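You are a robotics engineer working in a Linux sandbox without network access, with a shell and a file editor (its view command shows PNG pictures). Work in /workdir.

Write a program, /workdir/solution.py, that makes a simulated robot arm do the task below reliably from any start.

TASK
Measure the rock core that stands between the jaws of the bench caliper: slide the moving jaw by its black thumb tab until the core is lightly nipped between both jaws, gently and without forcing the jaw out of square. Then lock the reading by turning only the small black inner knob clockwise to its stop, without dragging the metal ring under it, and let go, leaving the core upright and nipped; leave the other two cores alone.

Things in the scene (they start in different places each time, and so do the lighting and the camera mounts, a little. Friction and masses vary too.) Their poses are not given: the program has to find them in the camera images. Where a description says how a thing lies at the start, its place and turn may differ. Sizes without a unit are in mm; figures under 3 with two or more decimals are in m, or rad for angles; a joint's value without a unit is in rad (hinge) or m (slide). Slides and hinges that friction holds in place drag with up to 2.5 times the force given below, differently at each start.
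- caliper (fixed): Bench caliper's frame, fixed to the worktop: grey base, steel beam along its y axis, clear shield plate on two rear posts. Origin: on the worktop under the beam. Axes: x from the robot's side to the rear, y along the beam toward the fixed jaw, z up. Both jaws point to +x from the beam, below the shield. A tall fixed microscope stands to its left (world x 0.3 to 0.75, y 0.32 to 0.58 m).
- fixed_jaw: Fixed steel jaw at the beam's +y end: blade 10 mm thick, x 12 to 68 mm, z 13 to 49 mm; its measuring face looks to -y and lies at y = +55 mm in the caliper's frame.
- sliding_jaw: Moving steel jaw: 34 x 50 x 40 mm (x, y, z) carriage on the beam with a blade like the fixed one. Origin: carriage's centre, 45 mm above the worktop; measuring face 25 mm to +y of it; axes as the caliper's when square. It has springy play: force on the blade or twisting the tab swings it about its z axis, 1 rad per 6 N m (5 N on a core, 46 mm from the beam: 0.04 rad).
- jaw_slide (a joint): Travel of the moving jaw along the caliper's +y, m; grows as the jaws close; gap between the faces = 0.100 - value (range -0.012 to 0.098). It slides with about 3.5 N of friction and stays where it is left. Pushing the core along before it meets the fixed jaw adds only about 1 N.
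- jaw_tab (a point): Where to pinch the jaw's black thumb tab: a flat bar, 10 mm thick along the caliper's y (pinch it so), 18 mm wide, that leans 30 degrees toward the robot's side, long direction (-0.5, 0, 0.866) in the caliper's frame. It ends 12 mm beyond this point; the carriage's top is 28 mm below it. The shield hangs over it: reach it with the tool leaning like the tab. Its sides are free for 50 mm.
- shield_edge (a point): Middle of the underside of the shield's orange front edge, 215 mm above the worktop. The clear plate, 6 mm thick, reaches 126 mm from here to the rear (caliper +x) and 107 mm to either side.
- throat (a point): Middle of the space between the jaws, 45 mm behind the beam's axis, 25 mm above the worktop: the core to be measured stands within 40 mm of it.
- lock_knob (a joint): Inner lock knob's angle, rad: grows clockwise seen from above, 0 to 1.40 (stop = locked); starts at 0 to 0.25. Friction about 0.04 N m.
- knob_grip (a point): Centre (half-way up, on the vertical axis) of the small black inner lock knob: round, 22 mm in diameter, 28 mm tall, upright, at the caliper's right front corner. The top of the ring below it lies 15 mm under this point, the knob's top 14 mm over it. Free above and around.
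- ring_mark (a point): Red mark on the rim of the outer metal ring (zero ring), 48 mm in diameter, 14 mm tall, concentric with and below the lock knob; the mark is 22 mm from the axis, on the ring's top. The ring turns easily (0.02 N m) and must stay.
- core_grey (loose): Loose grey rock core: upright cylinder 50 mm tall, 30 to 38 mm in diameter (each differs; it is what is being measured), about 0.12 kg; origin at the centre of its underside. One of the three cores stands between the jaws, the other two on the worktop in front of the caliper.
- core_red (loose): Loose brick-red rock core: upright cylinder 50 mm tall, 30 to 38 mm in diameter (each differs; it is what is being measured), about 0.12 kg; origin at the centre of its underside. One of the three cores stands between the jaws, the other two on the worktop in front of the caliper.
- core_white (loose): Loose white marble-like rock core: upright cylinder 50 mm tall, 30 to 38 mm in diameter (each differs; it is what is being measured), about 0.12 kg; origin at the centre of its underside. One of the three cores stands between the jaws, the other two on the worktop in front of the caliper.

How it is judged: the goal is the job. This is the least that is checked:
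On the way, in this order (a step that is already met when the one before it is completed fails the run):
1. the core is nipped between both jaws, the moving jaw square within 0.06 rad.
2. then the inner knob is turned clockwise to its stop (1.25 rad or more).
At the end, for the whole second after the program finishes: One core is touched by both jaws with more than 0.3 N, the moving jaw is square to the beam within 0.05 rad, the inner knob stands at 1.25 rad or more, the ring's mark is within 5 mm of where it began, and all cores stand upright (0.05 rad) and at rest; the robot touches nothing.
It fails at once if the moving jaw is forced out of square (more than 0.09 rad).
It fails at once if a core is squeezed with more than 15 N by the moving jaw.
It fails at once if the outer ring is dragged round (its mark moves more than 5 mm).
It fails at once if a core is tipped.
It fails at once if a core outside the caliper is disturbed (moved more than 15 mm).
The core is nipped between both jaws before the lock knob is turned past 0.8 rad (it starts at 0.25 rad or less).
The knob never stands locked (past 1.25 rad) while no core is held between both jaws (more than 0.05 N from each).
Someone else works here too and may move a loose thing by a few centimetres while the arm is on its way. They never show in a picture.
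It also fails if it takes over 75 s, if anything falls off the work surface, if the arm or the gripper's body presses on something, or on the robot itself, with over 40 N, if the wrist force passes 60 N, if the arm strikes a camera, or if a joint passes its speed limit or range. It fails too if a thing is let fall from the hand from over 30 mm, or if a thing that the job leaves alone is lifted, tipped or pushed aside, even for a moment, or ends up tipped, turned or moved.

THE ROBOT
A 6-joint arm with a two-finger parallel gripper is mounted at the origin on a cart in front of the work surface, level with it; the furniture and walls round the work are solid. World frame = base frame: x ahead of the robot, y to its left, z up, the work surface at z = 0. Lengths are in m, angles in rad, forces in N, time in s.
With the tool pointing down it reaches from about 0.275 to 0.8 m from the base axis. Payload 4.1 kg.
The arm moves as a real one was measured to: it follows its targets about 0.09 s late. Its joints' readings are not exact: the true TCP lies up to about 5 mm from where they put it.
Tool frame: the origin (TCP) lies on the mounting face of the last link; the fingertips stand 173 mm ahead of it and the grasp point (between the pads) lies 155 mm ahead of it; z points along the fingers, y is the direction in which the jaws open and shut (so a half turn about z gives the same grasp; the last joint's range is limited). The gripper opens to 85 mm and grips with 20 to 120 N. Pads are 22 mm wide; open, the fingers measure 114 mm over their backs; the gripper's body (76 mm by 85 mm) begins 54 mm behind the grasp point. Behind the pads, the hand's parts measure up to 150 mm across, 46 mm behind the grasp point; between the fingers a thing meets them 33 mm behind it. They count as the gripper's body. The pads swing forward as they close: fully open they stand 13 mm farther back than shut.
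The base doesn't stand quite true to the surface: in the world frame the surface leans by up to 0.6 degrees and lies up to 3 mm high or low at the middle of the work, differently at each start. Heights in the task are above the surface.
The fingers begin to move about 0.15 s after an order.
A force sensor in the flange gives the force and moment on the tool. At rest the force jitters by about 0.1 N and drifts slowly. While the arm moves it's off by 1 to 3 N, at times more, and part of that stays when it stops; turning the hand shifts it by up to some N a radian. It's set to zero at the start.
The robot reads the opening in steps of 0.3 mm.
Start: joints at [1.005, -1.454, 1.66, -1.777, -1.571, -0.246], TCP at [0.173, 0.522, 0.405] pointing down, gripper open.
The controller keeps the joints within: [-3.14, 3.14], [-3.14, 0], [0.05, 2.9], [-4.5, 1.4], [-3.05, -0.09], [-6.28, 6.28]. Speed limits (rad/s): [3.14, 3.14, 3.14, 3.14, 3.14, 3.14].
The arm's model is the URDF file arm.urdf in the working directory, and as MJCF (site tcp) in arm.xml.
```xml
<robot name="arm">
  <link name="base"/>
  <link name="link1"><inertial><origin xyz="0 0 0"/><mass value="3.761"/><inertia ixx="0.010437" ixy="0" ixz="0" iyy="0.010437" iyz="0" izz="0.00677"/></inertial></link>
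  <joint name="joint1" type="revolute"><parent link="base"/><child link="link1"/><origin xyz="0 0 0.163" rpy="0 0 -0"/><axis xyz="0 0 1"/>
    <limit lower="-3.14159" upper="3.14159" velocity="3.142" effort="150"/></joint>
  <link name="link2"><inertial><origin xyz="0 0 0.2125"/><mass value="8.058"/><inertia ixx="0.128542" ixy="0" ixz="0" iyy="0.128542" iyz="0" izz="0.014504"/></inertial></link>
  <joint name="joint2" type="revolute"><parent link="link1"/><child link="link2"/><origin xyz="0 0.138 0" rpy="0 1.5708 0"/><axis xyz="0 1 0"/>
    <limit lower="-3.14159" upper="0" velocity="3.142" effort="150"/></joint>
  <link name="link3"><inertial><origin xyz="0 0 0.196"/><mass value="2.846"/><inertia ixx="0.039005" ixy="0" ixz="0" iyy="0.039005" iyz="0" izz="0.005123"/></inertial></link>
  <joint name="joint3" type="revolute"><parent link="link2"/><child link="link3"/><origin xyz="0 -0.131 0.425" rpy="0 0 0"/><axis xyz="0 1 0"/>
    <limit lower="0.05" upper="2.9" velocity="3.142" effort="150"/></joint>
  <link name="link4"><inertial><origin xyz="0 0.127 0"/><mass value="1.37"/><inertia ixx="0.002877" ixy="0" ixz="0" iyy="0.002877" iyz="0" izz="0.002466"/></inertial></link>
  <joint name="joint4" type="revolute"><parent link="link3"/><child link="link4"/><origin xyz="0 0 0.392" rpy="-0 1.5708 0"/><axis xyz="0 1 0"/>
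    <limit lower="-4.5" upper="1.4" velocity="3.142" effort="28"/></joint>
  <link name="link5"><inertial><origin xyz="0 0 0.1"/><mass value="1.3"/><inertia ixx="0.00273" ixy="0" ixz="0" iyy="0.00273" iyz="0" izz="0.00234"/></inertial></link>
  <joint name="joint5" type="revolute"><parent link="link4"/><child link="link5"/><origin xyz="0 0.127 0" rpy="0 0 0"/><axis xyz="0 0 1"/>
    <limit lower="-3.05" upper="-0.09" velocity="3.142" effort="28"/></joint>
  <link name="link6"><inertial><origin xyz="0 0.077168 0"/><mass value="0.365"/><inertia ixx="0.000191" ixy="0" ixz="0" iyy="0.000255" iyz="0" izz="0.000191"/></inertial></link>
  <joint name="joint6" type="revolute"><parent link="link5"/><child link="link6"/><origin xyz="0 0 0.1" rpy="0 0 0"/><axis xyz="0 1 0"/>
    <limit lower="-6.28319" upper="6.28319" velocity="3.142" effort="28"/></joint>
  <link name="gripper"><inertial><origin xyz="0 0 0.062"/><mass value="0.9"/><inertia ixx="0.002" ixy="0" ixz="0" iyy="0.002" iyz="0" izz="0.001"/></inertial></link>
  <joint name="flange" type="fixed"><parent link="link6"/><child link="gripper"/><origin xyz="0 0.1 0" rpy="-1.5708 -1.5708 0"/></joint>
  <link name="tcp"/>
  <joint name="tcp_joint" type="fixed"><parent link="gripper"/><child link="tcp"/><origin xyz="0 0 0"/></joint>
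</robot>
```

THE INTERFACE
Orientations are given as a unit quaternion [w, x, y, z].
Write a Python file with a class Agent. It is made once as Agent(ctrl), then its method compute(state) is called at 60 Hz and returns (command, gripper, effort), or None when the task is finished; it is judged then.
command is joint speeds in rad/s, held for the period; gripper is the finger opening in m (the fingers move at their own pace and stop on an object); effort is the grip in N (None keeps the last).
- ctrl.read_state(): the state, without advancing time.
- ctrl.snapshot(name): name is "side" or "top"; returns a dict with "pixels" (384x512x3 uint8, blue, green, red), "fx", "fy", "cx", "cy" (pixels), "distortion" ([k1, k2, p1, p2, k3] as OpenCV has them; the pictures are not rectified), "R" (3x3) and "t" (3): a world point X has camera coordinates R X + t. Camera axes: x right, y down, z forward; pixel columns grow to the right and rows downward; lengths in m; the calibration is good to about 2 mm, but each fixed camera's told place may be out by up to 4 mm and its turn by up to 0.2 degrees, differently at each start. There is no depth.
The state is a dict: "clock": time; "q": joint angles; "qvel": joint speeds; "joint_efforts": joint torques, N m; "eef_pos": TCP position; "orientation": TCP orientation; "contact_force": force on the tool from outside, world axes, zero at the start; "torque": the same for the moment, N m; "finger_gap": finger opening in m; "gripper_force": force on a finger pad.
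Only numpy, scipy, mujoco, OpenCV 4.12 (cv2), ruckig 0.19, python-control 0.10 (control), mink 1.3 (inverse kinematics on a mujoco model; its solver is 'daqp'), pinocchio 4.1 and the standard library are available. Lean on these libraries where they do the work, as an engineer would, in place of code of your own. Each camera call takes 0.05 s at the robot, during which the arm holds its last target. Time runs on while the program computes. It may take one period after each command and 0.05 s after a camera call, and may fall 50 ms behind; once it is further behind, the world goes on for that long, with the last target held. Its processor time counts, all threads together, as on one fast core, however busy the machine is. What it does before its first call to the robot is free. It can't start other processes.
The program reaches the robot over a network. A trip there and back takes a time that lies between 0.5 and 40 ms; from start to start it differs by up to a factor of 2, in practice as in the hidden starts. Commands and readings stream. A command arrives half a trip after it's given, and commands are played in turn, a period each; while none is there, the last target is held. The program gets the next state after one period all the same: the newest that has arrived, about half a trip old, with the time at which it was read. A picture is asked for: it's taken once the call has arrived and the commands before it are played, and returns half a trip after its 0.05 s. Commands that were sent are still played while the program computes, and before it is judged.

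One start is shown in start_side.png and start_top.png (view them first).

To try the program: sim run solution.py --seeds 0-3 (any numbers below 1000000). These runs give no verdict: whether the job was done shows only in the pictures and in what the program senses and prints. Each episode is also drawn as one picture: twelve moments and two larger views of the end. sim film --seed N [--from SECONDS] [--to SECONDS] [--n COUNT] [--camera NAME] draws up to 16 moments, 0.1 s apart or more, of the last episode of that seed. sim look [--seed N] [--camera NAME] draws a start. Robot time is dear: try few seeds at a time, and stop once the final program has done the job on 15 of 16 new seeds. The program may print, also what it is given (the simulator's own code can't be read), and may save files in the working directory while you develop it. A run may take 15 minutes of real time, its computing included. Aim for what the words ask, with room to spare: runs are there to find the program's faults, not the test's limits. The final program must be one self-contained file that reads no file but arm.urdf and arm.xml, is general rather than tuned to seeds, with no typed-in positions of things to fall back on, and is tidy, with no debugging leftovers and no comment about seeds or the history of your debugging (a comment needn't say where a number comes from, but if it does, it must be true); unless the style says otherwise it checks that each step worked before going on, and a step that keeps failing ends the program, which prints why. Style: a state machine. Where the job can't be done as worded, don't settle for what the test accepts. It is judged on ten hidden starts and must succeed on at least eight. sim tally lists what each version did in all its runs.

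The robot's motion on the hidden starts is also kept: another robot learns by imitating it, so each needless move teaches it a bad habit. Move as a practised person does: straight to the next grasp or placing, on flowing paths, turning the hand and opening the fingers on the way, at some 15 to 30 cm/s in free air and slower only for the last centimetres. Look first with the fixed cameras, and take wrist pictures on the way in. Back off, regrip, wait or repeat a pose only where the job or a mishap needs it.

View /workdir/start_side.png

View /workdir/start_top.png

```bash
cd /workdir; ls -la; cat arm.xml; sim --help; sim run --help; sim look --help; sim film --help; nproc
```

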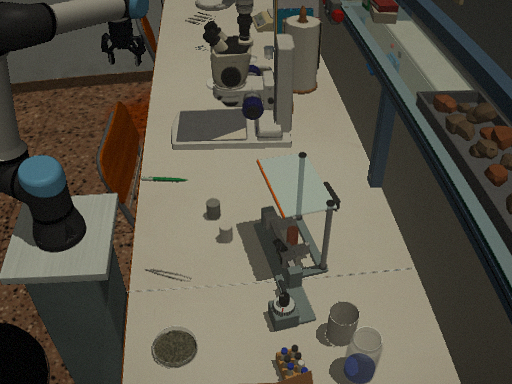

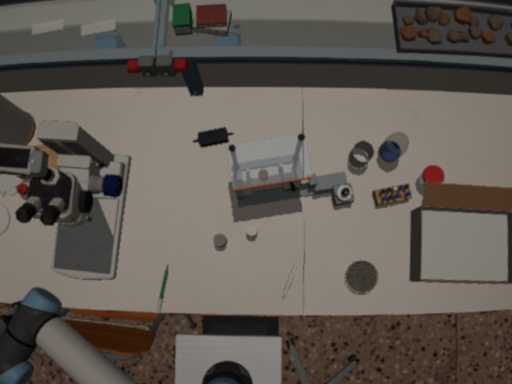

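```text
total 564
drwxr-xr-x  3 agent agent   4096 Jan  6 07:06 .
drwxr-xr-x 23 root  root    4096 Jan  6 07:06 ..
-rw-r--r--  1 agent agent   2848 Jan  1  1970 arm.urdf
-rw-r--r--  1 agent agent   1903 Jan  1  1970 arm.xml
drwxr-xr-x  2 agent agent   4096 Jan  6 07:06 pics
-rw-r--r--  1 agent agent 346298 Jan  1  1970 start_side.png
-rw-r--r--  1 agent agent 206716 Jan  1  1970 start_top.png
<mujoco model="arm">
  <compiler angle="radian" eulerseq="XYZ"/>
  <worldbody>
    <body name="link1" pos="0 0 0.163" euler="0 0 -0">
      <joint name="joint1" axis="0 0 1" range="-3.14159 3.14159" armature="2.92"/>
      <inertial pos="0 0 0" mass="3.761" fullinertia="0.010437 0.010437 0.00677 0 0 0"/>
      <body name="link2" pos="0 0.138 0" euler="0 1.5708 0">
        <joint name="joint2" axis="0 1 0" range="-3.14159 0" armature="2.92"/>
        <inertial pos="0 0 0.2125" mass="8.058" fullinertia="0.128542 0.128542 0.014504 0 0 0"/>
        <body name="link3" pos="0 -0.131 0.425" euler="0 0 0">
          <joint name="joint3" axis="0 1 0" range="0.05 2.9" armature="2.59"/>
          <inertial pos="0 0 0.196" mass="2.846" fullinertia="0.039005 0.039005 0.005123 0 0 0"/>
          <body name="link4" pos="0 0 0.392" euler="-0 1.5708 0">
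            <joint name="joint4" axis="0 1 0" range="-4.5 1.4" armature="0.302"/>
            <inertial pos="0 0.127 0" mass="1.37" fullinertia="0.002877 0.002877 0.002466 0 0 0"/>
            <body name="link5" pos="0 0.127 0" euler="0 0 0">
              <joint name="joint5" axis="0 0 1" range="-3.05 -0.09" armature="0.297"/>
              <inertial pos="0 0 0.1" mass="1.3" fullinertia="0.00273 0.00273 0.00234 0 0 0"/>
              <body name="link6" pos="0 0 0.1" euler="0 0 0">
                <joint name="joint6" axis="0 1 0" range="-6.28319 6.28319" armature="0.292"/>
                <inertial pos="0 0.077168 0" mass="0.365" fullinertia="0.000191 0.000255 0.000191 0 0 0"/>
                <body name="gripper" pos="0 0.1 0" euler="-1.5708 -1.5708 0">
                  <inertial pos="0 0 0.062" mass="0.9" diaginertia="0.002 0.002 0.001"/>
                  <site name="tcp" pos="0 0 0"/>
                </body>
              </body>
            </body>
          </body>
        </body>
      </body>
    </body>
  </worldbody>
</mujoco>usage: sim [-h] {run,look,film,tally} ...

positional arguments:
  {run,look,film,tally}

options:
  -h, --help            show this help message and exit
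usage: sim run [-h] [--seeds SEEDS] [--film] program

positional arguments:
  program

options:
  -h, --help     show this help message and exit
  --seeds SEEDS
  --film
usage: sim look [-h] [--seed SEED] [--camera CAMERA]

options:
  -h, --help       show this help message and exit
  --seed SEED
  --camera CAMERA
usage: sim film [-h] [--seed SEED] [--from START] [--to STOP] [--n N]
                [--camera CAMERA]

options:
  -h, --help       show this help message and exit
  --seed SEED
  --from START
  --to STOP
  --n N
  --camera CAMERA
4
```

```bash
cd /workdir; python -c "
import cv2
a=cv2.imread('start_side.png');b=cv2.imread('start_top.png');print(a.shape)
a=cv2.resize(a[140:345,190:370],None,fx=5,fy=5,interpolation=cv2.INTER_CUBIC)
b=cv2.resize(b[110:260,200:380],None,fx=6,fy=6,interpolation=cv2.INTER_CUBIC)
cv2.imwrite('/tmp/a.png',a);cv2.imwrite('/tmp/b.png',b)"; sim look --seed 1; sim look --seed 1 --camera top; ls pics; sim tally
```

View /tmp/a.png

View /tmp/b.png

```text
(384, 512, 3)
picture: /workdir/pics/look_1.png
picture: /workdir/pics/look_2.png
look_1.png
look_2.png
no runs yet
```

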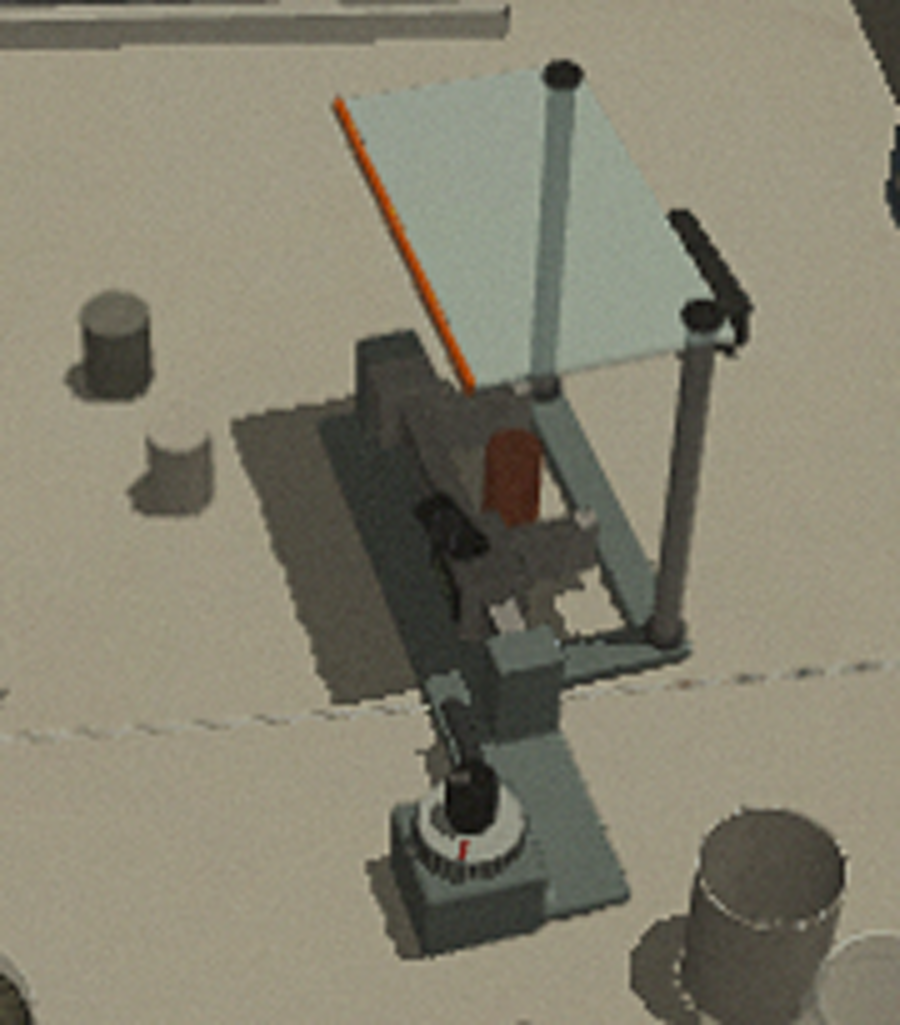

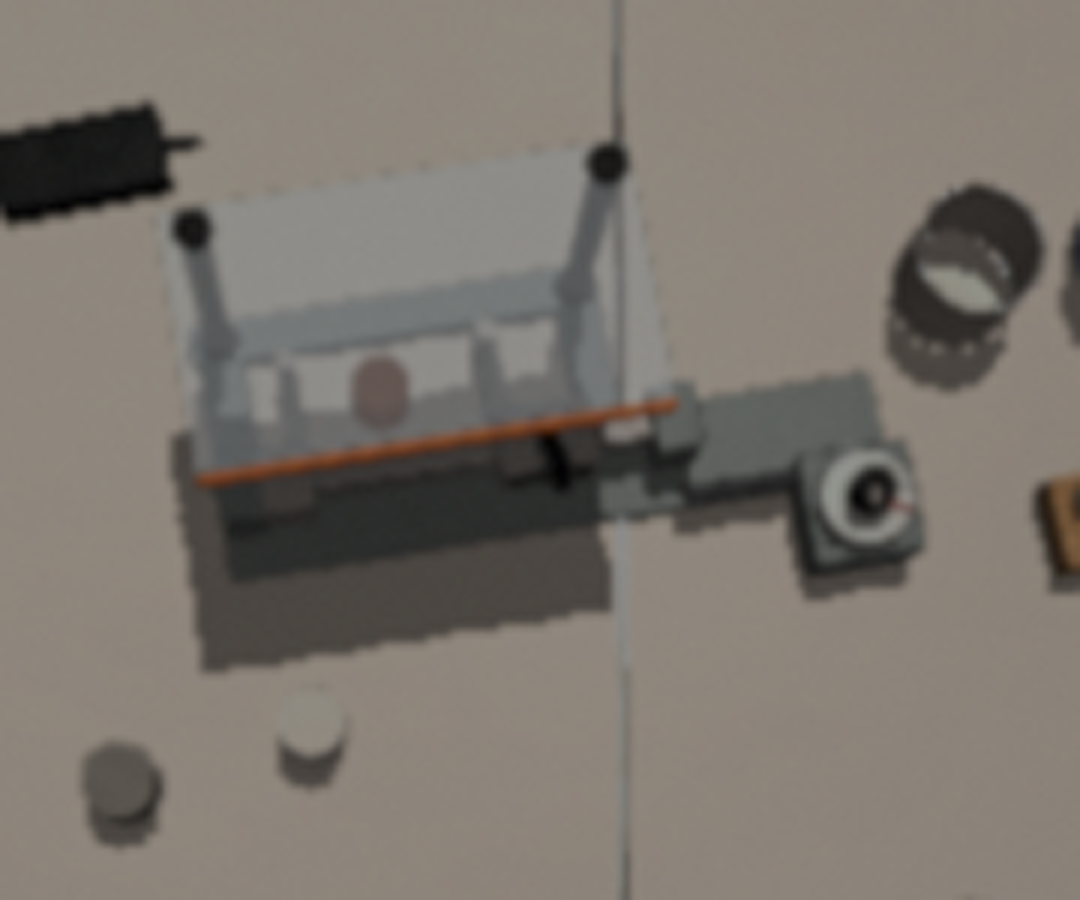

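```bash
cd /workdir; mkdir -p data; cat > cap.py <<'E'
import numpy as np, pickle, os, time
class Agent:
    def __init__(s, ctrl): s.c=ctrl
    def compute(s, st):
        d={n:[s.c.snapshot(n) for _ in range(2)] for n in ('side','top')}
        d['st']=st
        k=len(os.listdir('data'))
        pickle.dump(d,open(f'data/c{k:03d}.pkl','wb'))
        print(k,{n:{a:b for a,b in d[n][0].items() if a!='pixels'} for n in ('side','top')} if k<2 else '', st if k<1 else '')
        return None
E
time sim run cap.py --seeds 0-11; ls data pics
```

```text
seed 0: ran (1.51 s)
  peaks (forces smoothed over 0.04 s; joint_speed as a share of its limit): {'wrist_N': 0.02, 'joint_speed': 0.0}
  printed:
    1 {'side': {'fx': 521.9336696444803, 'fy': 521.9336696444803, 'cx': 263.6686918661787, 'cy': 191.16581406320896, 'distortion': array([-0.24033735,  0.        ,  0.        ,  0.        ,  0.        ]), 'R': array([[ 0.99378659, -0.10984525, -0.01795112],
           [-0.08414486, -0.63589862, -0.76717181],
           [ 0.07285509,  0.76391555, -0.64119043]]), 't': array([-0.54487198,  0.11747909,  1.41264407])}, 'top': {'fx': 468.2139947432325, 'fy': 468.2139947432325, 'cx': 252.81588614934833, 'cy': 187.8479111774009, 'distortion': array([-0.19598417,  0.        ,  0.        ,  0.        ,  0.        ]), 'R': array([[ 0.0039816 , -0.99950493, -0.03120951],
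           [-0.98170938,  0.00203373, -0.1903748 ],
           [ 0.19034402,  0.03139667, -0.98121527]]), 't': array([-0.03770312,  0.57944797,  1.35225692])}} 
seed 1: ran (1.52 s)
  peaks (forces smoothed over 0.04 s; joint_speed as a share of its limit): {'wrist_N': 0.02, 'joint_speed': 0.0}
  printed:
    0 {'side': {'fx': 521.9336696444803, 'fy': 521.9336696444803, 'cx': 263.6686918661787, 'cy': 191.16581406320896, 'distortion': array([-0.24033735,  0.        ,  0.        ,  0.        ,  0.        ]), 'R': array([[ 0.99606703, -0.08707804, -0.01636698],
           [-0.07038963, -0.66550727, -0.74306485],
           [ 0.05381229,  0.74129447, -0.66901924]]), 't': array([-0.54744775,  0.08536657,  1.4328583 ])}, 'top': {'fx': 468.2139947432325, 'fy': 468.2139947432325, 'cx': 252.81588614934833, 'cy': 187.8479111774009, 'distortion': array([-0.19598417,  0.        ,  0.        ,  0.        ,  0.        ]), 'R': array([[-0.01934866, -0.99955765, -0.02258612],
           [-0.98724738,  0.02267087, -0.15757108],
           [ 0.15801343,  0.0192493 , -0.98724932]]), 't': array([-0.04530322,  0.54890407,  1.36423986])}} {'clock': 0.0, 'q': array([ 1.004904, -1.4535  ,  1.659996, -1.777308, -1.5708  , -0.246096]), 'qvel': array([-0.00054025,  0.000732  , -0.00218575, -0.00058593,  0.00281258,
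            0.00164838]), 'joint_efforts': array([ -0.2261814 , -27.61387662, -22.64051786,  -2.55440987,
             0.0291535 ,   0.04325223]), 'eef_pos': array([0.17288774, 0.52210378, 0.40470886]), 'orientation': array([-1.19642479e-06,  8.10670469e-01,  5.85502681e-01,  7.95952362e-06]), 'contact_force': array([0., 0., 0.]), 'torque': array([0.01304643, 0.00869712, 0.00491604]), 'gripper_force': 0.0, 'finger_gap': 0.085525}
seed 2: ran (1.51 s)
  peaks (forces smoothed over 0.04 s; joint_speed as a share of its limit): {'wrist_N': 0.02, 'joint_speed': 0.0}
  printed:
    2  
seed 3: ran (1.52 s)
  peaks (forces smoothed over 0.04 s; joint_speed as a share of its limit): {'wrist_N': 0.02, 'joint_speed': 0.0}
  printed:
    3  
seed 4: ran (1.52 s)
  peaks (forces smoothed over 0.04 s; joint_speed as a share of its limit): {'wrist_N': 0.02, 'joint_speed': 0.0}
  printed:
    4  
seed 5: ran (1.52 s)
  peaks (forces smoothed over 0.04 s; joint_speed as a share of its limit): {'wrist_N': 0.02, 'joint_speed': 0.0}
  printed:
    5  
seed 6: ran (1.51 s)
  peaks (forces smoothed over 0.04 s; joint_speed as a share of its limit): {'wrist_N': 0.01, 'joint_speed': 0.0}
  printed:
    6  
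seed 7: ran (1.52 s)
  peaks (forces smoothed over 0.04 s; joint_speed as a share of its limit): {'wrist_N': 0.01, 'joint_speed': 0.0}
  printed:
    7  
seed 8: ran (1.51 s)
  peaks (forces smoothed over 0.04 s; joint_speed as a share of its limit): {'wrist_N': 0.03, 'joint_speed': 0.0}
  printed:
    10  
seed 9: ran (1.51 s)
  peaks (forces smoothed over 0.04 s; joint_speed as a share of its limit): {'wrist_N': 0.02, 'joint_speed': 0.0}
  printed:
    9  
seed 10: ran (1.52 s)
  peaks (forces smoothed over 0.04 s; joint_speed as a share of its limit): {'wrist_N': 0.03, 'joint_speed': 0.0}
  printed:
    8  
seed 11: ran (1.52 s)
  peaks (forces smoothed over 0.04 s; joint_speed as a share of its limit): {'wrist_N': 0.02, 'joint_speed': 0.0}
  printed:
    11  
12 run
data:
c000.pkl
c001.pkl
c002.pkl
c003.pkl
c004.pkl
c005.pkl
c006.pkl
c007.pkl
c008.pkl
c009.pkl
c010.pkl
c011.pkl

pics:
look_1.png
look_2.png

real	0m28.341s
user	0m0.040s
sys	0m0.014s
```

```bash
cd /workdir; cat > /tmp/m.py <<'E'
import pickle,glob,cv2,numpy as np
fs=sorted(glob.glob('data/c*.pkl'))
for n,sl in (('side',np.s_[110:384,160:420]),('top',np.s_[80:280,170:430])):
    ims=[cv2.resize(pickle.load(open(f,'rb'))[n][0]['pixels'][sl],None,fx=2,fy=2,interpolation=cv2.INTER_CUBIC) for f in fs]
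    cv2.imwrite(f'/tmp/{n}.png',np.vstack([np.hstack(ims[i:i+4]) for i in (0,4,8)]))
d=pickle.load(open(fs[0],'rb'))
for n in ('side','top'):
  print((d[n][0]['pixels'].astype(float)-d[n][1]['pixels']).std(), -d[n][0]['R'].T@d[n][0]['t'])
E
python /tmp/m.py
```

View /tmp/side.png

View /tmp/top.png

```text
3.8282096513541344 [ 0.4741982  -1.05302853  1.01308261]
0.8177807047366815 [ 0.32545933 -0.08398797  1.43231306]
```

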